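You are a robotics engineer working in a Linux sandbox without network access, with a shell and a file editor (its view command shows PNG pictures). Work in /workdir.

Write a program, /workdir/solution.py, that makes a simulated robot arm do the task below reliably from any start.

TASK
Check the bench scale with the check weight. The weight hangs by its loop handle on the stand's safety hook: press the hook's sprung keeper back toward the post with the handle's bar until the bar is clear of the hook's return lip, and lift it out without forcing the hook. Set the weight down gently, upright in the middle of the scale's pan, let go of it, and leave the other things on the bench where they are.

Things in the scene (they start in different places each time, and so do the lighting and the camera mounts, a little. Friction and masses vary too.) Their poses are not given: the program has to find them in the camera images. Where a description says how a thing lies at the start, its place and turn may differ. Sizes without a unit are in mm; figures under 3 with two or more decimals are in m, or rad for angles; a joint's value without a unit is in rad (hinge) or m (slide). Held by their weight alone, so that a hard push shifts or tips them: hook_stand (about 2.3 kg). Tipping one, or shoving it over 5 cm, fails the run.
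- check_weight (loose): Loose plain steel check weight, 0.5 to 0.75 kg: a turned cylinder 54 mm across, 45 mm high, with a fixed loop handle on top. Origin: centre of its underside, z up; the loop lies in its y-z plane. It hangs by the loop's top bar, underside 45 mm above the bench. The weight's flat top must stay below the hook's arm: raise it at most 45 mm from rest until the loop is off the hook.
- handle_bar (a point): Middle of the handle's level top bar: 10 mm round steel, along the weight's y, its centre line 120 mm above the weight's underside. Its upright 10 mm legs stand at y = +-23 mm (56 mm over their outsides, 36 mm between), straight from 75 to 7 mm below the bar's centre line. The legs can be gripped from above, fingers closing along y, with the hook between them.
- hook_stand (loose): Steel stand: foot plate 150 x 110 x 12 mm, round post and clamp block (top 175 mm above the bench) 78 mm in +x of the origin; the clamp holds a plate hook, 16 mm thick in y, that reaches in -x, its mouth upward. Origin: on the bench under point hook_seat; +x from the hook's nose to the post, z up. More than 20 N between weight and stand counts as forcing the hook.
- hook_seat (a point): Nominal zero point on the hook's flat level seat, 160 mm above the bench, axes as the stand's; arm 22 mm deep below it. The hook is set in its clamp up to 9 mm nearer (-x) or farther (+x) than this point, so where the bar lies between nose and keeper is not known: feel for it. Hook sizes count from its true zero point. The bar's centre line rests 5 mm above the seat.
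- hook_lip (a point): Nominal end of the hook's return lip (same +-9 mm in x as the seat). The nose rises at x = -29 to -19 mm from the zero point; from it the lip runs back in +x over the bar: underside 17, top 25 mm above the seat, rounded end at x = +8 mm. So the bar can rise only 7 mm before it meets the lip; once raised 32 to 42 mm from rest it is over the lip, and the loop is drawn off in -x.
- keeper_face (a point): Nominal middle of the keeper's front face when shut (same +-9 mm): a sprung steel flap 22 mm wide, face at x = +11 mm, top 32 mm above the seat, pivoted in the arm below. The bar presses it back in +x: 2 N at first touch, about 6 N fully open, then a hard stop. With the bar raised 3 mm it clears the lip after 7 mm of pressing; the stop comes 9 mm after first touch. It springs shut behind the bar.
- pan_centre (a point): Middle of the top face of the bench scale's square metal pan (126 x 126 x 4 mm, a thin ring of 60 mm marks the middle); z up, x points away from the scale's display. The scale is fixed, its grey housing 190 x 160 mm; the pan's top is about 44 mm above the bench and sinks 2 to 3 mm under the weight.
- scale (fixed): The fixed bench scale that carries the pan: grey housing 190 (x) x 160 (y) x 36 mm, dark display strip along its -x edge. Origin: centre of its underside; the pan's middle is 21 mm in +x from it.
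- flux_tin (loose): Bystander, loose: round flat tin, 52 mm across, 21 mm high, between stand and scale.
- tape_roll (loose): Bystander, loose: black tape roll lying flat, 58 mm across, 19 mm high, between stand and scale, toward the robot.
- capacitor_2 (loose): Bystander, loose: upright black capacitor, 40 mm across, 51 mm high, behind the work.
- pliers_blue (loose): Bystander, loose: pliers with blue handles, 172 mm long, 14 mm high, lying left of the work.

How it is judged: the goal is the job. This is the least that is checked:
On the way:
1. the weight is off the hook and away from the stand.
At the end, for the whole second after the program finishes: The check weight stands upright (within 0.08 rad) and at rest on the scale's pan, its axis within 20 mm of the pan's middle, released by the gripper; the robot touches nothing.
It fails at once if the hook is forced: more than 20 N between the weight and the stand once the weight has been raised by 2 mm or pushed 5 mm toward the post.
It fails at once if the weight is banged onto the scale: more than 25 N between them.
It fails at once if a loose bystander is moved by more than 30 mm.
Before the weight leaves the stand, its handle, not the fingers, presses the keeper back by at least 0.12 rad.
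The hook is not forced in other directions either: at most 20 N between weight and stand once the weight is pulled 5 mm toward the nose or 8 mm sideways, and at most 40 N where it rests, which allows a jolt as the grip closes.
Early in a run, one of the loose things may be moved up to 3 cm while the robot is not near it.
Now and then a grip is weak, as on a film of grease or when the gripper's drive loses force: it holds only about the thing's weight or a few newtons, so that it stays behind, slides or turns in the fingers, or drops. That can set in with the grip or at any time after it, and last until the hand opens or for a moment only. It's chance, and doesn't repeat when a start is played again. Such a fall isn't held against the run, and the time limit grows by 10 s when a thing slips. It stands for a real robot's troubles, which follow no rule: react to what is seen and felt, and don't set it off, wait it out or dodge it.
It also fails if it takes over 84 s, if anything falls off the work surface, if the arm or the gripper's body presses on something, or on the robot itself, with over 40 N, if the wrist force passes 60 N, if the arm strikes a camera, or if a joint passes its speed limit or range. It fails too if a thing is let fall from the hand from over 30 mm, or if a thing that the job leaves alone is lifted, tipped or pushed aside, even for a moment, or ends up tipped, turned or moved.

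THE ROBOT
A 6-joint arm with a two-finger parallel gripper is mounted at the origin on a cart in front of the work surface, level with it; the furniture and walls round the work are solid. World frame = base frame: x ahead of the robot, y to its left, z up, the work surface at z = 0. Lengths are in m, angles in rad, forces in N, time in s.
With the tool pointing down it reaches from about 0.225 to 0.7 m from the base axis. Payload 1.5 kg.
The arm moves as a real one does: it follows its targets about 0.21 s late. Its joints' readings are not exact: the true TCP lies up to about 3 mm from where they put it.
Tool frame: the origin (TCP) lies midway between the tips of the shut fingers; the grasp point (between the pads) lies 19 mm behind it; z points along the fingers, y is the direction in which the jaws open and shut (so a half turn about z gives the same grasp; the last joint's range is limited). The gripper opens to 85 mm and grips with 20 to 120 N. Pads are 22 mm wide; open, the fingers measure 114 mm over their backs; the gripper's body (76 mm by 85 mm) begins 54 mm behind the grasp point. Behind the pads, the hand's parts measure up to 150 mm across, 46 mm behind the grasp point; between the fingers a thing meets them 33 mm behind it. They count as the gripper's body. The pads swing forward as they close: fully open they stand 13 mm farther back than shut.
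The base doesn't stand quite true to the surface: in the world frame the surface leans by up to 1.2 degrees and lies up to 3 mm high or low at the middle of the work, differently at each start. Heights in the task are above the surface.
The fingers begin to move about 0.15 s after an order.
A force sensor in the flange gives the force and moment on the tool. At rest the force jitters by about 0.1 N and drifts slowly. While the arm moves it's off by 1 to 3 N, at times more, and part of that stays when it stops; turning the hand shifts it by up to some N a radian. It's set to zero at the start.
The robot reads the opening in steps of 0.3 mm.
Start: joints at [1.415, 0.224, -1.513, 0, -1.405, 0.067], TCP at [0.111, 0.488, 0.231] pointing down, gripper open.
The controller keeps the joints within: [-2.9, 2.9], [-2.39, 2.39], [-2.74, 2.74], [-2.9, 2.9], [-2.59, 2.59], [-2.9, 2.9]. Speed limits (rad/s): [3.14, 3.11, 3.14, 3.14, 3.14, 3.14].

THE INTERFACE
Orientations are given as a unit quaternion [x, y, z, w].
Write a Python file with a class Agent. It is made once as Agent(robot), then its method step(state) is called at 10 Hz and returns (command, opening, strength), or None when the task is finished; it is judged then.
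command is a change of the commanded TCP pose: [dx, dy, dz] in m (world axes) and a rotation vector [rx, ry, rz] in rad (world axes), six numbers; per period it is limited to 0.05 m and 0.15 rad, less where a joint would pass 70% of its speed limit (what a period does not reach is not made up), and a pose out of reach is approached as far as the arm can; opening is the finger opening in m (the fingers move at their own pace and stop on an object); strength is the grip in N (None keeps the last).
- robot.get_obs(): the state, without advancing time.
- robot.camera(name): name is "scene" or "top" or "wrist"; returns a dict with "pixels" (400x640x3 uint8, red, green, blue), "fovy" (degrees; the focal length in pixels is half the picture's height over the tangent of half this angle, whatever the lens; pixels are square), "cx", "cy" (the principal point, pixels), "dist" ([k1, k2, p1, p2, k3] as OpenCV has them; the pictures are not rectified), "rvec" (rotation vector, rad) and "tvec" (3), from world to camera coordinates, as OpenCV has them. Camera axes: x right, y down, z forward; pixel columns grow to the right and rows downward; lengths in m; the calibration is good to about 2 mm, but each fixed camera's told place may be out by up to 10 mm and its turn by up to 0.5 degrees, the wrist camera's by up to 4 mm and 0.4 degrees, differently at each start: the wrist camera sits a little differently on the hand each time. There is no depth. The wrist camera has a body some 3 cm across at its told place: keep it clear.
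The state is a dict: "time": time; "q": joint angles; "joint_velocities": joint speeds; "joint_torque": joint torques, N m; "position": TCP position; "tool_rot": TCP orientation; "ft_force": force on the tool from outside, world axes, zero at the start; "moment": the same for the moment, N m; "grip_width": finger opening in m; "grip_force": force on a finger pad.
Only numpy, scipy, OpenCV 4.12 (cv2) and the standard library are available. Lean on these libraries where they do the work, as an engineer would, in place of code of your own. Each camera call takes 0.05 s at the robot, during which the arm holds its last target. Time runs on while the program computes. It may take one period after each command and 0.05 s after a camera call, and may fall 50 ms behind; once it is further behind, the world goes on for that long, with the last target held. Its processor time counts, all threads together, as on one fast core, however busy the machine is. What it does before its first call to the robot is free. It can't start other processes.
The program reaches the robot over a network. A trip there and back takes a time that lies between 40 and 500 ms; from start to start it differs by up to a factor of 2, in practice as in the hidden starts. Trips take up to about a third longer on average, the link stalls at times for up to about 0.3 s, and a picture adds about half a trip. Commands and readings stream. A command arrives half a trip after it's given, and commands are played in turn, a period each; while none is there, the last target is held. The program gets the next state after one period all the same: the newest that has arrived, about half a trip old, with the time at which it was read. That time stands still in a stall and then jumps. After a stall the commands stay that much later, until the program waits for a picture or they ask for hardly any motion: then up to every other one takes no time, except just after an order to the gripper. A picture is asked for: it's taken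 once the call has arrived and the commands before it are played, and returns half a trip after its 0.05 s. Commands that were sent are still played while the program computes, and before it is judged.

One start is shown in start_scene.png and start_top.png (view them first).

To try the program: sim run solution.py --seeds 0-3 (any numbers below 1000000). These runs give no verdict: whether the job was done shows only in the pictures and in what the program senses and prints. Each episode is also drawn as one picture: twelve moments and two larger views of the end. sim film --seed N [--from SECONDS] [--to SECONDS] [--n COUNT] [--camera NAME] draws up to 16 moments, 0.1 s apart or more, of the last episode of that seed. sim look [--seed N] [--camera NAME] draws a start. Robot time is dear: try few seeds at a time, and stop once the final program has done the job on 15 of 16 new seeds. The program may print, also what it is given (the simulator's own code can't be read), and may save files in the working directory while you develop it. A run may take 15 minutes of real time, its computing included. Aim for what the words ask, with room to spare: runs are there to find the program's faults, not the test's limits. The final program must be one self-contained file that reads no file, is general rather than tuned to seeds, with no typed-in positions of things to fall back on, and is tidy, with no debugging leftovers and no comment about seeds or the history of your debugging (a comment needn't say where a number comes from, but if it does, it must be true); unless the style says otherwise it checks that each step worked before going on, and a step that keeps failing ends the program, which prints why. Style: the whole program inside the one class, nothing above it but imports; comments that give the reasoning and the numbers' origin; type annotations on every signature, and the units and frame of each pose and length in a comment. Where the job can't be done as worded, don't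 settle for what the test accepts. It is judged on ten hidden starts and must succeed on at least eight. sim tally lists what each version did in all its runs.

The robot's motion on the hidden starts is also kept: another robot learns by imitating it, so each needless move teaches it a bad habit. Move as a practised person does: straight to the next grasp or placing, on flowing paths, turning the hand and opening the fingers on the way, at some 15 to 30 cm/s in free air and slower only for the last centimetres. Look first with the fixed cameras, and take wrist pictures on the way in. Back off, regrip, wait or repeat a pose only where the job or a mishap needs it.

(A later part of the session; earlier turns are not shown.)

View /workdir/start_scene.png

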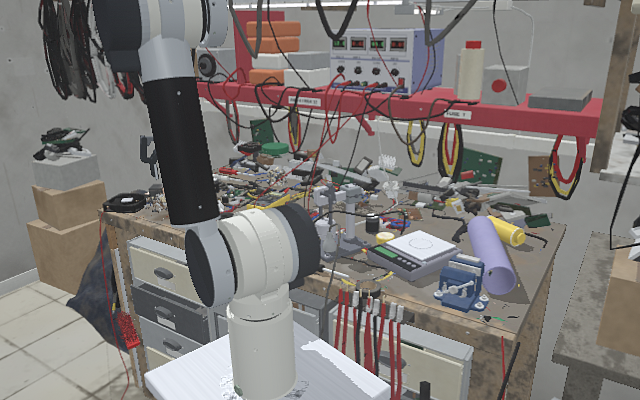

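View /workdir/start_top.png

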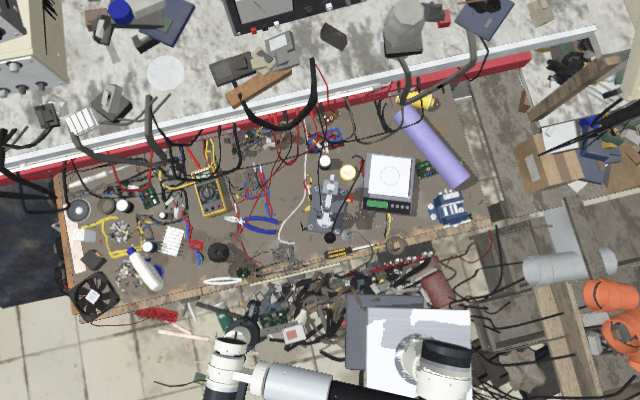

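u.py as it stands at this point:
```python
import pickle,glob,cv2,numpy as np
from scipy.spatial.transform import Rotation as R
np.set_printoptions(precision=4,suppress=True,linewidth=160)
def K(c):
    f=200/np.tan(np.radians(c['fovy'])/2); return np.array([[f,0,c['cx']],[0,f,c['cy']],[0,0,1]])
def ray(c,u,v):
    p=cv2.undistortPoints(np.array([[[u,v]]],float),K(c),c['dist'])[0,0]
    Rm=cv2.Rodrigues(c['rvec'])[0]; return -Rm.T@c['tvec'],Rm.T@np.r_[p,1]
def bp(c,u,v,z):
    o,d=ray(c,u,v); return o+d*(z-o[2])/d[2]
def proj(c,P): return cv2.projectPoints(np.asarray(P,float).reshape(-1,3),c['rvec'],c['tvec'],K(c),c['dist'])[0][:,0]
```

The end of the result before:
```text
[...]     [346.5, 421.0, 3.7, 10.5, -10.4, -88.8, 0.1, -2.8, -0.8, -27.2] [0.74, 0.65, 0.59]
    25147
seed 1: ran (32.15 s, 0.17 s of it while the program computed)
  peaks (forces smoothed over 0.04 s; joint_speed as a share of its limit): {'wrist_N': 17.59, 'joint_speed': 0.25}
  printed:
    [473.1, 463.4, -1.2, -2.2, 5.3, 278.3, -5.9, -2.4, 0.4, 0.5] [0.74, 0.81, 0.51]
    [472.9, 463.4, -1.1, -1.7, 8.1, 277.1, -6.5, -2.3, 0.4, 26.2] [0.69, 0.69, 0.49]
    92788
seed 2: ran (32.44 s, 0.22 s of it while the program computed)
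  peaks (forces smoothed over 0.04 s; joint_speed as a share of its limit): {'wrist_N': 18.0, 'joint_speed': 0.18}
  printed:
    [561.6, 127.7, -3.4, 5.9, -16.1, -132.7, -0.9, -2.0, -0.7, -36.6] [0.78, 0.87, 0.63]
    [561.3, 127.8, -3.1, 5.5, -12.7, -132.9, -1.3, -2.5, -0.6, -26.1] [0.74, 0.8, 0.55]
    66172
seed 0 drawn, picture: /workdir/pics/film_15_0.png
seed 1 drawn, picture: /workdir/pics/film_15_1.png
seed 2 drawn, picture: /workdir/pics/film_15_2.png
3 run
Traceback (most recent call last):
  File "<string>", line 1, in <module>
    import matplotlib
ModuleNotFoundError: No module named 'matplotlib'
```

```bash
cd /workdir; cat > pl.py <<'E'
from u import *
import sys
for f in sys.argv[1:]:
    d=pickle.load(open(f,'rb'));x=d['x'];ax=R.from_euler('xyz',x[3:6]).as_matrix();p0=d['p0']
    f0=[s['ft_force'] for ph,s,p in d['log'] if ph=='down'][-1];print(f,'gap',1000*(x[6]+.006-x[7]))
    for i,(ph,s,p) in enumerate(d['log']):
        if ph and (ph in('close','lift','press','hold') or i%2==0 and ph in('up','place') or i%4==0): print(ph,'%.1f'%s['time'],(1000*(p-p0)@ax).round(1),(1000*(s['position']-p0)@ax).round(1),((s['ft_force']-f0)@ax).round(1),'%.1f %.0f'%(s['grip_width']*1000,s['grip_force']))
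E
python3 pl.py d/exp_25147.pkl; python3 pl.py d/exp_92788.pkl | grep -E "gap|lift|press|hold|up"
```

View /workdir/pics/film_15_0.png

```text
d/exp_25147.pkl gap 8.9284074908831
down 5.0 [-13.8   0.2  53.1] [-16.9   0.2  65.1] [-0.5 -0.5 -0.4] 85.0 0
down 5.5 [-4.9  0.1 18.8] [-13.6   3.4  59.5] [-0.4 -0.5  0.8] 85.0 0
down 5.8 [0. 0. 0.] [-6.7  0.8 24.7] [ 0.2 -0.1 -0.4] 85.0 0
down 6.2 [0. 0. 0.] [-0.5  0.2  2.3] [-0.2 -0.5 -0.3] 85.0 0
close 6.5 [0. 0. 0.] [0.  0.4 0.8] [-0.  -0.2  0.1] 85.0 0
close 6.7 [0. 0. 0.] [0.  0.4 0.7] [-0.1 -0.1 -0.1] 85.0 0
close 6.8 [0. 0. 0.] [0.  0.3 0.6] [0.1 0.2 0.3] 85.0 0
close 6.8 [0. 0. 0.] [0.  0.3 0.6] [0.  0.1 0.1] 85.0 0
close 7.0 [0. 0. 0.] [0.1 0.3 0.6] [-0.3  0.2  0.2] 73.9 0
close 7.0 [0. 0. 0.] [0.1 0.3 0.6] [-0.2  0.   0.1] 59.7 0
close 7.2 [0. 0. 0.] [0.8 0.6 1.2] [-5.2  1.3 19.7] 52.4 80
close 7.2 [0. 0. 0.] [0.8 0.6 1.2] [-5.   1.6 18.8] 52.4 80
close 7.3 [0. 0. 0.] [0.8 0.6 1.2] [-4.8  1.9 19.1] 52.4 80
close 7.5 [0. 0. 0.] [0.8 0.6 1.2] [-4.5  1.6 19. ] 52.4 80
close 7.5 [0. 0. 0.] [0.8 0.6 1.2] [-4.7  1.6 19. ] 52.4 80
close 7.7 [0. 0. 0.] [0.8 0.6 1.2] [-4.5  1.6 18.9] 52.4 80
close 7.8 [0. 0. 0.] [0.8 0.6 1.2] [-4.4  1.7 18.6] 52.4 80
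close 7.8 [0. 0. 0.] [0.8 0.6 1.2] [-4.3  1.6 18.7] 52.4 80
lift 8.0 [0.  0.2 0.9] [0.8 0.6 1.2] [-4.1  1.8 18.7] 52.4 80
lift 8.1 [0.  0.6 2.6] [0.8 0.6 1.2] [-4.   1.9 18.5] 52.4 80
lift 8.2 [0.  0.8 3.5] [0.8 0.6 1.2] [-3.9  1.9 18.7] 52.4 80
lift 8.2 [0.  0.8 3.5] [0.8 0.6 1.2] [-3.8  1.7 18.8] 52.4 80
lift 8.3 [0.  0.8 3.5] [0.8 0.6 1.2] [-3.9  1.3 18.9] 52.4 80
lift 8.4 [0.  0.8 3.5] [0.8 0.6 1.2] [-2.8  1.7 18.5] 52.4 80
lift 8.6 [0.  0.8 3.5] [0.9 0.6 1.3] [-1.1  1.9 15.2] 52.4 81
lift 8.7 [0.  0.8 3.5] [0.9 0.6 1.4] [-0.4  1.3 11.1] 52.4 81
lift 8.8 [0.  0.8 3.5] [0.9 0.6 1.4] [-0.4  1.6 10.6] 52.4 81
lift 8.8 [0.  0.8 3.5] [0.9 0.6 1.4] [-0.2  1.6 10.3] 52.4 81
lift 8.9 [0.  0.8 3.5] [0.9 0.6 1.4] [-0.5  1.7 10.4] 52.4 81
press 9.1 [1.  0.8 3.5] [0.9 0.6 1.4] [-0.3  1.4 10.2] 52.4 81
press 9.2 [2.  0.8 3.5] [0.9 0.6 1.4] [-0.3  1.5 10.3] 52.4 81
press 9.2 [3.  0.8 3.5] [0.9 0.6 1.4] [-0.4  1.6 10.4] 52.4 81
press 9.3 [4.  0.8 3.5] [0.9 0.6 1.4] [-1.7  2.2 10.5] 52.4 81
press 9.4 [5.  0.8 3.5] [1.2 0.3 1.4] [-3.   2.  10.6] 52.4 81
press 9.6 [6.  0.8 3.5] [ 1.8 -0.1  1.4] [-2.9  1.9 10.4] 52.4 81
press 9.7 [7.  0.8 3.5] [ 2.6 -0.6  1.3] [-3.1  1.3 10.8] 52.4 81
press 9.8 [7.3 0.8 3.5] [ 3.4 -1.1  1.4] [-3.2  0.7  9.7] 52.4 81
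press 9.8 [7.6 0.8 3.5] [ 4.3 -1.6  1.5] [-1.8  0.9  4.8] 52.4 82
press 9.9 [7.9 0.8 3.5] [ 5.1 -1.9  1.6] [-1.4 -0.8 -0.2] 52.4 83
press 10.1 [8.2 0.8 3.5] [ 5.9 -1.4  1.7] [-1.3 -0.2 -4.3] 52.4 84
press 10.2 [8.5 0.8 3.5] [ 6.6 -0.8  1.9] [-0.1  0.3 -6.2] 52.4 84
press 10.2 [8.8 0.8 3.5] [ 7.2 -0.1  2.5] [-0.7 -0.3 -6.3] 52.4 84
press 10.3 [9.1 0.8 3.5] [7.7 0.5 3.2] [-0.3 -0.7 -6.4] 52.4 84
press 10.4 [9.4 0.8 3.5] [8.  0.8 3.6] [-0.4  0.  -6.6] 52.4 84
press 10.6 [9.7 0.8 3.5] [8.4 1.  3.8] [-0.4  0.  -6.5] 52.4 84
press 10.7 [10.   0.8  3.5] [8.5 1.1 3.8] [-1.2 -0.3 -6.2] 52.4 84
press 10.8 [10.3  0.8  3.5] [8.6 1.2 3.8] [-2.8 -0.5 -6.1] 52.4 84
press 10.8 [10.6  0.8  3.5] [8.9 1.2 3.8] [-2.9 -0.4 -5.9] 52.4 84
press 10.9 [10.9  0.8  3.5] [9.2 1.3 3.9] [-2.9 -0.3 -6. ] 52.4 84
press 11.1 [11.2  0.8  3.5] [9.6 1.3 4. ] [-2.9 -0.1 -6. ] 52.4 84
press 11.2 [11.5  0.8  3.5] [10.   1.3  4. ] [-3.5 -0.2 -6.3] 52.4 84
press 11.2 [11.8  0.8  3.5] [10.3  1.3  4. ] [-3.7 -0.3 -6.2] 52.4 84
press 11.3 [12.1  0.8  3.5] [10.6  1.3  4. ] [-4.2 -0.1 -6.2] 52.4 84
press 11.4 [12.4  0.8  3.5] [11.   1.3  4.1] [-4.2 -0.1 -6.2] 52.4 84
press 11.6 [12.7  0.8  3.5] [11.3  1.3  4.1] [-4.   0.2 -5.9] 52.4 84
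press 11.7 [13.   0.8  3.5] [11.6  1.2  4.1] [-4.3  0.1 -5.5] 52.4 84
press 11.8 [13.3  0.8  3.5] [11.9  1.2  4.1] [-4.1 -0.4 -5.6] 52.4 84
press 11.8 [13.6  0.8  3.5] [12.2  1.2  4.1] [-4.3 -0.2 -5.5] 52.4 84
press 11.9 [13.9  0.8  3.5] [12.5  1.2  4.1] [-3.7 -0.1 -5.8] 52.4 84
press 12.1 [14.2  0.8  3.5] [12.9  1.2  4.1] [-4.4 -0.2 -5.7] 52.4 84
press 12.2 [14.5  0.8  3.5] [13.2  1.2  4.1] [-4.  -0.1 -5.4] 52.4 84
press 12.2 [14.8  0.8  3.5] [13.5  1.2  4.1] [-4.5  0.2 -5.2] 52.4 84
press 12.3 [15.1  0.8  3.5] [13.8  1.2  4.1] [-4.8  0.3 -5. ] 52.4 84
press 12.4 [15.4  0.8  3.5] [14.1  1.2  4.1] [-5.2  0.1 -4.8] 52.4 84
press 12.6 [15.7  0.8  3.5] [14.4  1.2  4.1] [-4.8  0.3 -4.5] 52.4 84
press 12.7 [16.   0.8  3.5] [14.7  1.2  4.1] [-4.9  0.3 -4.5] 52.4 84
press 12.8 [16.3  0.8  3.5] [15.1  1.2  4.1] [-5.3  0.3 -4.2] 52.4 84
press 12.8 [16.6  0.8  3.5] [15.4  1.2  4.2] [-5.1  0.4 -4.1] 52.4 85
press 12.9 [16.9  0.8  3.5] [15.7  1.2  4.2] [-5.2 -0.  -4.1] 52.4 85
press 13.1 [17.2  0.8  3.5] [15.9  1.2  4.1] [-4.9 -0.2 -3.9] 52.4 85
press 13.2 [17.5  0.8  3.5] [16.1  1.2  4.1] [-5.  -0.1 -3.8] 52.4 85
press 13.2 [17.8  0.8  3.5] [16.4  1.2  4.1] [-5.5 -0.3 -3.6] 52.4 85
press 13.3 [18.1  0.8  3.5] [16.7  1.2  4.1] [-5.8 -0.6 -3.3] 52.4 85
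press 13.4 [18.4  0.8  3.5] [17.   1.2  4.1] [-6.5 -0.3 -3.1] 52.4 85
press 13.6 [18.7  0.8  3.5] [17.3  1.2  4.2] [-6.5 -0.3 -3.2] 52.4 85
press 13.7 [19.   0.8  3.5] [17.7  1.2  4.2] [-6.5 -0.7 -3.3] 52.4 85
press 13.8 [19.3  0.8  3.5] [18.   1.2  4.2] [-6.3 -0.7 -3. ] 52.4 85
press 13.8 [19.6  0.8  3.5] [18.3  1.2  4.2] [-6.5 -0.7 -2.9] 52.4 85
press 13.9 [19.9  0.8  3.5] [18.6  1.2  4.2] [-6.5 -0.  -3.5] 52.4 85
press 14.1 [20.2  0.8  3.5] [18.9  1.2  4.1] [-6.1  0.4 -4. ] 52.4 85
press 14.2 [20.5  0.8  3.5] [19.2  1.1  4.1] [-6.1  0.6 -4.1] 52.4 85
press 14.2 [20.8  0.8  3.5] [19.5  1.1  4.1] [-5.9  0.2 -3.9] 52.4 85
press 14.3 [21.1  0.8  3.5] [19.7  1.1  4. ] [-6.1 -0.4 -3.5] 52.4 85
press 14.4 [21.4  0.8  3.5] [20.   1.1  4. ] [-6.1 -0.5 -3.7] 52.4 85
press 14.6 [21.7  0.8  3.5] [20.3  1.1  4. ] [-6.2 -0.5 -3.7] 52.4 85
press 14.7 [22.   0.8  3.5] [20.6  1.1  4. ] [-6.  -0.6 -4. ] 52.4 85
hold 14.8 [22.   0.8  3.5] [20.9  1.1  4. ] [-6.1 -0.5 -4.1] 52.4 85
hold 14.8 [22.   0.8  3.5] [21.2  1.1  4. ] [-5.8 -0.5 -4.1] 52.4 85
hold 14.9 [22.   0.8  3.5] [21.5  1.1  4. ] [-5.8 -0.4 -4.2] 52.4 85
hold 15.1 [22.   0.8  3.5] [21.8  1.1  4. ] [-5.7 -0.5 -3.8] 52.4 85
hold 15.2 [22.   0.8  3.5] [21.9  1.1  4. ] [-6.2 -0.4 -4. ] 52.4 85
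hold 15.2 [22.   0.8  3.5] [21.9  1.1  4. ] [-6.  -0.4 -3.7] 52.4 85
hold 15.3 [22.   0.8  3.5] [22.   1.1  4. ] [-6.  -0.6 -3.7] 52.4 85
hold 15.4 [22.   0.8  3.5] [22.   1.1  4. ] [-5.9 -0.4 -3.8] 52.4 85
up 16.1 [22.   0.8  5.5] [22.   1.1  4. ] [-5.9 -0.5 -3.8] 52.4 85
up 16.3 [22.   0.8  7.5] [22.   1.1  4. ] [-6.  -0.5 -4. ] 52.4 85
up 16.5 [22.   0.8  9.5] [22.   0.8  4.6] [-4.9 -0.  -6.1] 52.4 85
up 16.7 [22.   0.8 11.5] [21.8  0.7  5.5] [-5.1  0.4 -6.4] 52.4 84
up 16.9 [22.   0.8 13.5] [21.9  0.6  7.1] [-3.4 -0.4 -6.5] 52.4 84
up 17.1 [22.   0.8 15.5] [22.1  0.9 10.8] [-3.1 -0.  -6.1] 52.4 84
up 17.3 [22.   0.8 17.5] [22.1  1.  13.2] [-2.9 -0.5 -7.2] 52.4 84
up 17.5 [22.   0.8 19.5] [22.2  1.  15.4] [-2.9 -1.2 -7.6] 52.4 84
up 17.7 [22.   0.8 21.5] [22.2  1.  17.5] [-3.4 -0.4 -7.9] 52.4 84
up 17.9 [22.   0.8 23.5] [22.2  1.  19.5] [-2.7  0.6 -7.6] 52.4 84
up 18.1 [22.   0.8 25.5] [22.3  1.  21.5] [-2.3  0.  -6.1] 52.4 84
up 18.3 [22.   0.8 27.5] [22.4  1.1 23.7] [-1.7 -0.2 -6.3] 52.4 84
up 18.5 [22.   0.8 29.5] [22.2  0.9 25.4] [-1.6 -0.4 -6.2] 52.4 84
up 18.7 [22.   0.8 31.5] [22.4  1.  27.7] [-2.1 -0.  -5.3] 52.4 84
up 18.9 [22.   0.8 33.5] [22.3  0.9 29.4] [-1.  -0.3 -6.1] 52.4 84
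up 19.1 [22.   0.8 35.5] [22.3  0.9 31.4] [-0.8 -0.7 -6.3] 52.4 84
up 19.3 [22.   0.8 37.5] [22.5  0.8 33.4] [-0.3  0.  -7.4] 52.4 84
up 19.5 [22.   0.8 37.5] [22.3  0.9 35.4] [ 0.1 -0.1 -7. ] 52.4 84
up 19.7 [22.   0.8 37.5] [22.3  0.9 37.4] [ 0.2  0.2 -6.3] 52.4 84
up 19.9 [22.   0.8 37.5] [22.3  0.9 38. ] [-0.   0.3 -6.4] 52.4 84
draw 20.7 [17.8  0.8 37.5] [22.3  0.9 38.1] [ 0.   0.5 -6.4] 52.4 84
draw 21.1 [ 6.1  0.8 37.5] [20.   3.  40.4] [ 0.2 -0.1 -6.6] 52.4 84
draw 21.5 [-11.    0.8  37.5] [ 7.6  1.5 38.2] [-0.2  0.4 -6.6] 52.4 84
draw 21.9 [-30.3   0.8  37.5] [-8.4  1.1 38. ] [ 0.4  0.1 -5.3] 52.4 84
draw 22.3 [-48.3   0.8  37.5] [-27.3   1.1  38.1] [ 1.   0.4 -6.3] 52.4 84
draw 22.7 [-61.6   0.8  37.5] [-45.5   1.1  38.1] [ 0.3  0.  -6.4] 52.4 84
draw 23.1 [-67.7   0.8  37.5] [-59.6   1.1  38.1] [ 0.6 -0.  -6.3] 52.4 84
carry 23.5 [-67.2 -11.9  37.5] [-66.9   1.1  38.1] [ 0.2  0.5 -6.4] 52.4 84
carry 23.9 [-50.8 -62.3  37.5] [-69.7  -9.   37.8] [ 0.1  1.5 -6.9] 52.4 84
carry 24.3 [  -1.6 -130.    37.6] [-53.8 -53.8  38.5] [-0.6 -0.1 -5.7] 52.4 84
carry 24.7 [  69.3 -195.8   37.6] [  -9.  -119.6   39.1] [-1.9 -0.1 -6.4] 52.4 84
carry 25.1 [ 140.3 -249.5   37.7] [  56.5 -188.    38.4] [-0.5 -0.4 -6.9] 52.4 84
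carry 25.5 [ 192.  -284.4   37.7] [ 126.4 -244.1   38.9] [-0.2 -0.9 -6.6] 52.4 84
carry 25.9 [ 210.8 -296.5   37.7] [ 181.3 -282.2   39.1] [-0.3 -0.7 -5.8] 52.4 84
carry 26.8 [ 210.8 -296.5   37.7] [ 210.7 -296.1   38.3] [-1.  -0.4 -6.7] 52.4 84
place 27.2 [ 210.7 -296.6   25.2] [ 210.9 -296.2   38.3] [-0.9 -0.4 -6.6] 52.4 84
place 27.4 [ 210.5 -296.7   12.7] [ 210.9 -296.2   38.3] [-0.8 -0.4 -6.5] 52.4 84
place 27.6 [ 210.5 -296.8   11.7] [ 214.  -294.6   35.7] [-0.2  0.7 -4.5] 52.4 84
place 27.8 [ 210.5 -296.8   10.7] [ 210.7 -295.5   18.8] [-1.  -0.2 -6.7] 52.4 84
place 28.0 [ 210.5 -296.8    9.7] [ 210.7 -295.8   13.6] [-0.9 -0.1 -6. ] 52.4 84
place 28.2 [ 210.5 -296.8    8.7] [ 210.7 -296.2   12.1] [-0.4  0.2 -6.1] 52.4 84
place 28.4 [ 210.5 -296.8    7.7] [ 210.6 -296.4   10.9] [ 0.2  0.1 -5.6] 52.4 84
place 28.6 [ 210.5 -296.8    6.7] [ 210.6 -296.4    9.8] [ 0.8 -0.1 -5.9] 52.4 84
place 28.8 [ 210.5 -296.8    5.7] [ 210.5 -296.5    8.8] [ 0.1  0.8 -5.9] 52.4 84
place 29.0 [ 210.5 -296.8    4.7] [ 210.5 -296.5    7.8] [ 0.   0.5 -5.9] 52.4 84
place 29.2 [ 210.4 -296.8    3.7] [ 210.5 -296.5    6.8] [-0.  -0.3 -5.8] 52.4 84
place 29.4 [ 210.4 -296.8    2.7] [ 210.5 -296.5    5.8] [-0.2 -0.1 -6. ] 52.4 84
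place 29.6 [ 210.4 -296.9    1.7] [ 210.5 -296.5    4.8] [-0.5  0.  -6.2] 52.4 84
place 29.8 [ 210.4 -296.9    0.7] [ 210.5 -296.5    3.8] [-0.3  0.4 -6.2] 52.4 84
place 30.0 [ 210.4 -296.9   -0.3] [ 210.5 -296.5    2.8] [-0.2  0.7 -6. ] 52.4 84
place 30.1 [ 210.4 -296.9   -1.3] [ 210.5 -296.6    1.9] [-0.1  0.1 -5.6] 52.4 84
place 30.4 [ 210.4 -296.9   -2.3] [ 210.4 -296.6    0.8] [ 0.4  0.3 -6.1] 52.4 84
place 30.6 [ 210.4 -296.9   -3.3] [ 210.5 -296.9   -0.1] [ 0.3 -0.3 -5.9] 52.4 84
place 30.8 [ 210.4 -296.9   -4.3] [ 210.5 -296.9   -0.8] [ 0.2  0.3 -5.5] 52.4 84
place 31.0 [ 210.3 -296.9   -5.3] [ 210.6 -297.    -1.7] [-0.2 -0.4 -4.9] 52.4 84
place 31.2 [ 210.3 -296.9   -6.3] [ 210.7 -297.    -2.4] [ 0.  -0.2 -3.3] 52.4 85
place 31.4 [ 210.3 -297.    -7.3] [ 210.8 -297.    -3.3] [-0.4 -0.6 -1.6] 52.4 85
place 31.6 [ 210.3 -297.    -7.3] [ 210.9 -296.9   -4.2] [-1.3 -0.9  1. ] 52.4 85
place 31.8 [ 210.3 -297.    -7.3] [ 210.9 -296.9   -5.1] [-1.4 -0.8  3.4] 52.4 85
place 32.0 [ 210.3 -297.    -7.3] [ 211.1 -296.9   -5.6] [-2.  -1.   6.9] 52.4 86
place 32.2 [ 210.3 -297.    -7.3] [ 211.2 -296.9   -5.6] [-2.2 -1.1  7.3] 52.4 86
open 32.4 [ 210.3 -297.    -7.3] [ 211.2 -296.9   -5.6] [-2.2 -1.   7.3] 52.4 86
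open 32.8 [ 210.3 -297.    -7.3] [ 210.7 -297.1   -6.9] [0.  0.2 1.2] 73.6 0
open 33.2 [ 210.5 -296.8    5.9] [ 210.7 -297.1   -7. ] [-0.3  0.1  0.9] 85.0 0
open 33.6 [ 211.  -296.3   59.3] [ 207.5 -298.8   -6.6] [-0.   0.  -1.8] 85.0 0
d/exp_92788.pkl gap 1.8751772572886722
lift 6.8 [-0.  -0.1  0.9] [0.5 0.5 0.6] [ 0.6  0.8 -2.1] 53.4 50
lift 6.9 [-0.  -0.3  2.6] [0.5 0.5 0.6] [ 0.6  0.8 -2.3] 53.4 50
lift 7.0 [-0.  -0.4  3.5] [0.5 0.5 0.6] [ 0.5  0.9 -2.3] 53.4 50
lift 7.1 [-0.  -0.4  3.5] [0.5 0.5 0.8] [-0.4  0.3  2. ] 52.7 83
lift 7.2 [-0.  -0.4  3.5] [0.4 0.4 0.8] [1.2 0.8 2.7] 52.7 83
lift 7.3 [-0.  -0.4  3.5] [-0.5 -0.4  0.8] [0.6 0.7 2. ] 52.7 83
lift 7.4 [-0.  -0.4  3.5] [-1.2 -1.4  0.9] [-0.4  0.2 -3.1] 52.4 84
lift 7.5 [-0.  -0.4  3.5] [-1.3 -1.9  1.1] [-0.8  0.2 -7.2] 52.4 84
lift 7.6 [-0.  -0.4  3.5] [-0.8 -1.9  1.8] [-0.3  0.1 -7.5] 52.4 84
lift 7.7 [-0.  -0.4  3.5] [-0.1 -1.7  2.7] [ 0.3 -0.4 -7. ] 52.4 84
lift 7.8 [-0.  -0.4  3.5] [ 0.3 -1.6  3.1] [ 0.1 -0.1 -6.7] 52.4 84
press 7.9 [ 0.3 -0.4  3.5] [ 0.4 -1.5  3.3] [-0.1 -0.9 -7.1] 52.4 84
press 8.0 [ 0.6 -0.4  3.5] [ 0.3 -0.9  3.5] [ 0.2 -0.5 -7. ] 52.4 84
press 8.1 [ 0.9 -0.4  3.5] [ 0.2 -0.4  3.6] [ 0.4 -0.7 -6.8] 52.4 84
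press 8.2 [ 1.2 -0.4  3.5] [ 0.3 -0.2  3.9] [ 0.  -0.4 -6.9] 52.4 84
press 8.3 [ 1.5 -0.4  3.5] [0.7 0.  4.4] [-0.1 -0.5 -6.9] 52.4 84
press 8.4 [ 1.8 -0.4  3.5] [0.8 0.1 4.6] [-0.4 -0.9 -7.1] 52.4 84
press 8.5 [ 2.1 -0.4  3.5] [0.9 0.2 4.1] [-0.5 -0.3 -7.2] 52.4 84
press 8.6 [ 2.4 -0.4  3.5] [1.  0.3 3.9] [-1.2 -0.6 -6.8] 52.4 84
press 8.7 [ 2.7 -0.4  3.5] [1.1 0.3 3.8] [-2.5 -0.5 -6.8] 52.4 84
press 8.8 [ 3.  -0.4  3.5] [1.3 0.4 3.8] [-2.9 -0.8 -6.7] 52.4 84
press 8.9 [ 3.3 -0.4  3.5] [1.6 0.7 3.9] [-3.2 -0.6 -6.8] 52.4 84
press 9.0 [ 3.6 -0.4  3.5] [1.9 0.9 4. ] [-3.  -0.9 -7.2] 52.4 84
press 9.1 [ 3.9 -0.4  3.5] [2.3 1.1 4.1] [-3.3 -0.9 -6.8] 52.4 84
press 9.2 [ 4.2 -0.4  3.5] [2.6 1.3 4.1] [-2.8 -1.  -6.6] 52.4 84
press 9.3 [ 4.5 -0.4  3.5] [2.8 1.2 4.1] [-3.5  0.3 -6.5] 52.4 84
press 9.4 [ 4.8 -0.4  3.5] [3.4 0.7 4.2] [-3.6  0.2 -6.9] 52.4 84
press 9.5 [ 5.1 -0.4  3.5] [4.  0.2 4.2] [-3.7  0.1 -6.6] 52.4 85
press 9.6 [ 5.4 -0.4  3.5] [ 4.4 -0.1  4.2] [-3.6  0.1 -5.9] 52.4 85
press 9.7 [ 5.7 -0.4  3.5] [ 4.8 -0.2  4.2] [-3.6  0.1 -5.9] 52.4 85
press 9.8 [ 6.  -0.4  3.5] [ 5.2 -0.3  4.2] [-4.3  0.3 -5.7] 52.4 85
press 9.9 [ 6.3 -0.4  3.5] [ 5.5 -0.4  4.2] [-4.7  0.3 -5.8] 52.4 85
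press 10.0 [ 6.6 -0.4  3.5] [ 5.8 -0.4  4.2] [-4.8 -0.  -6. ] 52.4 85
press 10.1 [ 6.9 -0.4  3.5] [ 6.1 -0.5  4.2] [-4.7 -0.1 -5.4] 52.4 85
press 10.2 [ 7.2 -0.4  3.5] [ 6.5 -0.5  4.2] [-4.6 -0.5 -5.7] 52.4 85
press 10.3 [ 7.5 -0.4  3.5] [ 6.7 -0.4  4.2] [-4.5 -1.  -5.4] 52.4 85
press 10.4 [ 7.8 -0.4  3.5] [ 6.9 -0.3  4.1] [-4.7 -0.6 -5.3] 52.4 85
press 10.5 [ 8.1 -0.4  3.5] [ 7.2 -0.3  4.1] [-4.8 -0.6 -5.3] 52.4 85
press 10.6 [ 8.4 -0.4  3.5] [ 7.5 -0.3  4.1] [-4.5 -0.9 -5.6] 52.4 85
press 10.7 [ 8.7 -0.4  3.5] [ 7.7 -0.2  4.1] [-4.8 -1.  -5.5] 52.4 85
press 10.8 [ 9.  -0.4  3.5] [ 8.  -0.2  4.1] [-4.8 -0.7 -5.2] 52.4 85
press 10.9 [ 9.3 -0.4  3.5] [ 8.3 -0.2  4.1] [-4.6 -1.  -5.2] 52.4 85
press 11.0 [ 9.6 -0.4  3.5] [ 8.7 -0.1  4. ] [-3.9 -0.5 -6. ] 52.4 85
press 11.1 [ 9.9 -0.4  3.5] [ 9.  -0.1  3.9] [-3.7 -0.5 -6.8] 52.4 85
press 11.2 [10.2 -0.4  3.5] [ 9.3 -0.1  3.9] [-3.8 -0.5 -6.9] 52.4 85
press 11.3 [10.5 -0.4  3.5] [ 9.4 -0.1  3.9] [-4.1 -0.6 -6.9] 52.4 85
press 11.4 [10.8 -0.4  3.5] [ 9.7 -0.1  3.9] [-3.9 -0.6 -7. ] 52.4 85
press 11.5 [11.1 -0.4  3.5] [10.1 -0.2  4. ] [-4.  -0.8 -7. ] 52.4 85
press 11.6 [11.4 -0.4  3.5] [10.4 -0.2  4. ] [-4.1 -0.8 -7.2] 52.4 85
press 11.7 [11.7 -0.4  3.5] [10.8 -0.2  4.1] [-4.3 -0.8 -7.1] 52.4 85
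press 11.8 [12.  -0.4  3.5] [11.1 -0.2  4.1] [-4.4 -0.8 -7.3] 52.4 85
press 11.9 [12.3 -0.4  3.5] [11.4 -0.2  4.1] [-4.3 -0.9 -7.2] 52.4 85
press 12.0 [12.6 -0.4  3.5] [11.7 -0.2  4.1] [-4.2 -1.7 -6.9] 52.4 85
press 12.1 [12.9 -0.4  3.5] [11.9 -0.2  4.1] [-4.2 -1.4 -6.9] 52.4 85
press 12.2 [13.2 -0.4  3.5] [12.3 -0.2  4.1] [-4.4 -1.  -6.5] 52.4 85
press 12.3 [13.5 -0.4  3.5] [12.6 -0.2  4.1] [-4.3 -1.1 -6.6] 52.4 85
press 12.4 [13.8 -0.4  3.5] [12.9 -0.2  4.1] [-4.7 -1.  -6.3] 52.4 85
press 12.5 [14.1 -0.4  3.5] [13.2 -0.2  4.1] [-4.7 -0.7 -6.2] 52.4 85
press 12.6 [14.4 -0.4  3.5] [13.5 -0.2  4.1] [-4.5 -0.3 -6.2] 52.4 85
press 12.7 [14.7 -0.4  3.5] [13.8 -0.1  4.1] [-4.8 -0.7 -5.9] 52.4 85
press 12.8 [15.  -0.4  3.5] [14.  -0.1  4.1] [-4.9 -0.3 -6. ] 52.4 85
hold 12.9 [15.  -0.4  3.5] [14.3 -0.1  4.1] [-4.5 -0.5 -6.2] 52.4 85
hold 13.0 [15.  -0.4  3.5] [14.7 -0.1  4.1] [-4.8 -0.4 -6. ] 52.4 85
hold 13.1 [15.  -0.4  3.5] [14.9 -0.1  4.1] [-4.4 -0.4 -6.2] 52.4 85
hold 13.2 [15.  -0.4  3.5] [15.1 -0.1  4.1] [-4.7 -0.4 -6.4] 52.4 85
hold 13.3 [15.  -0.4  3.5] [15.1 -0.1  4.1] [-4.5 -0.3 -6.4] 52.4 85
hold 13.4 [15.  -0.4  3.5] [15.1 -0.1  4.1] [-4.5 -0.4 -6.5] 52.4 85
hold 13.5 [15.  -0.4  3.5] [15.1 -0.1  4.1] [-4.6 -0.2 -6.5] 52.4 85
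hold 13.6 [15.  -0.4  3.5] [15.1 -0.1  4.1] [-4.3 -0.3 -6.3] 52.4 85
up 14.1 [15.  -0.4  5.5] [15.2 -0.1  4.1] [-4.6 -0.2 -6.4] 52.4 85
up 14.3 [15.  -0.4  7.5] [15.  -0.3  4.3] [-4.5 -0.3 -6.6] 52.4 85
up 14.5 [15.  -0.4  9.5] [15.  -0.2  5.3] [-4.2  0.1 -7.5] 52.4 85
up 14.7 [15.  -0.4 11.5] [14.9 -0.3  6.3] [-3.5  0.1 -7.3] 52.4 85
up 14.9 [15.  -0.4 13.5] [14.9 -0.4  7.9] [-3.5  0.3 -7.8] 52.4 84
up 15.1 [15.  -0.4 15.5] [15.2 -0.2 11.9] [-3.2 -1.3 -7.5] 52.4 84
up 15.3 [15.  -0.4 17.5] [15.8 -0.4 14.2] [  1.2   0.1 -10.8] 52.4 85
up 15.5 [15.  -0.4 19.5] [16.2 -0.5 16.9] [ 3.6 -0.4 -9.2] 52.4 85
up 15.7 [15.  -0.4 21.5] [16.  -0.7 19.1] [ 1.9 -0.1 -8. ] 52.4 85
up 15.9 [15.  -0.4 23.5] [15.4 -0.7 20.7] [ 0.3  0.4 -7.2] 52.4 85
up 16.1 [15.  -0.4 25.5] [14.8 -0.9 22.2] [-3.  -0.9 -6.3] 52.4 85
up 16.3 [15.  -0.4 27.5] [15.  -0.8 24. ] [-2.   0.  -7.5] 52.4 85
up 16.5 [15.  -0.4 29.5] [15.4 -0.6 26.5] [-2.2 -0.6 -6.5] 52.4 85
up 16.7 [15.  -0.4 31.5] [15.4 -0.7 28.4] [-1.9 -0.1 -6.8] 52.4 85
up 16.9 [15.  -0.4 33.5] [15.5 -0.7 30.5] [-1.3 -0.4 -7.3] 52.4 85
up 17.1 [15.  -0.4 35.5] [15.6 -0.8 32.5] [-0.4 -0.2 -7.6] 52.4 85
up 17.3 [15.  -0.4 37.5] [15.5 -0.6 34.4] [-0.  -0.3 -8. ] 52.4 85
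up 17.5 [15.  -0.4 37.5] [15.2 -0.2 36.5] [ 0.  -0.5 -8.1] 52.4 85
up 17.7 [15.  -0.4 37.5] [15.2 -0.1 37.9] [-0.1  0.1 -8.1] 52.4 85
up 17.9 [15.  -0.4 37.5] [15.   0.1 38. ] [ 0.2  0.1 -7.6] 52.4 85
```

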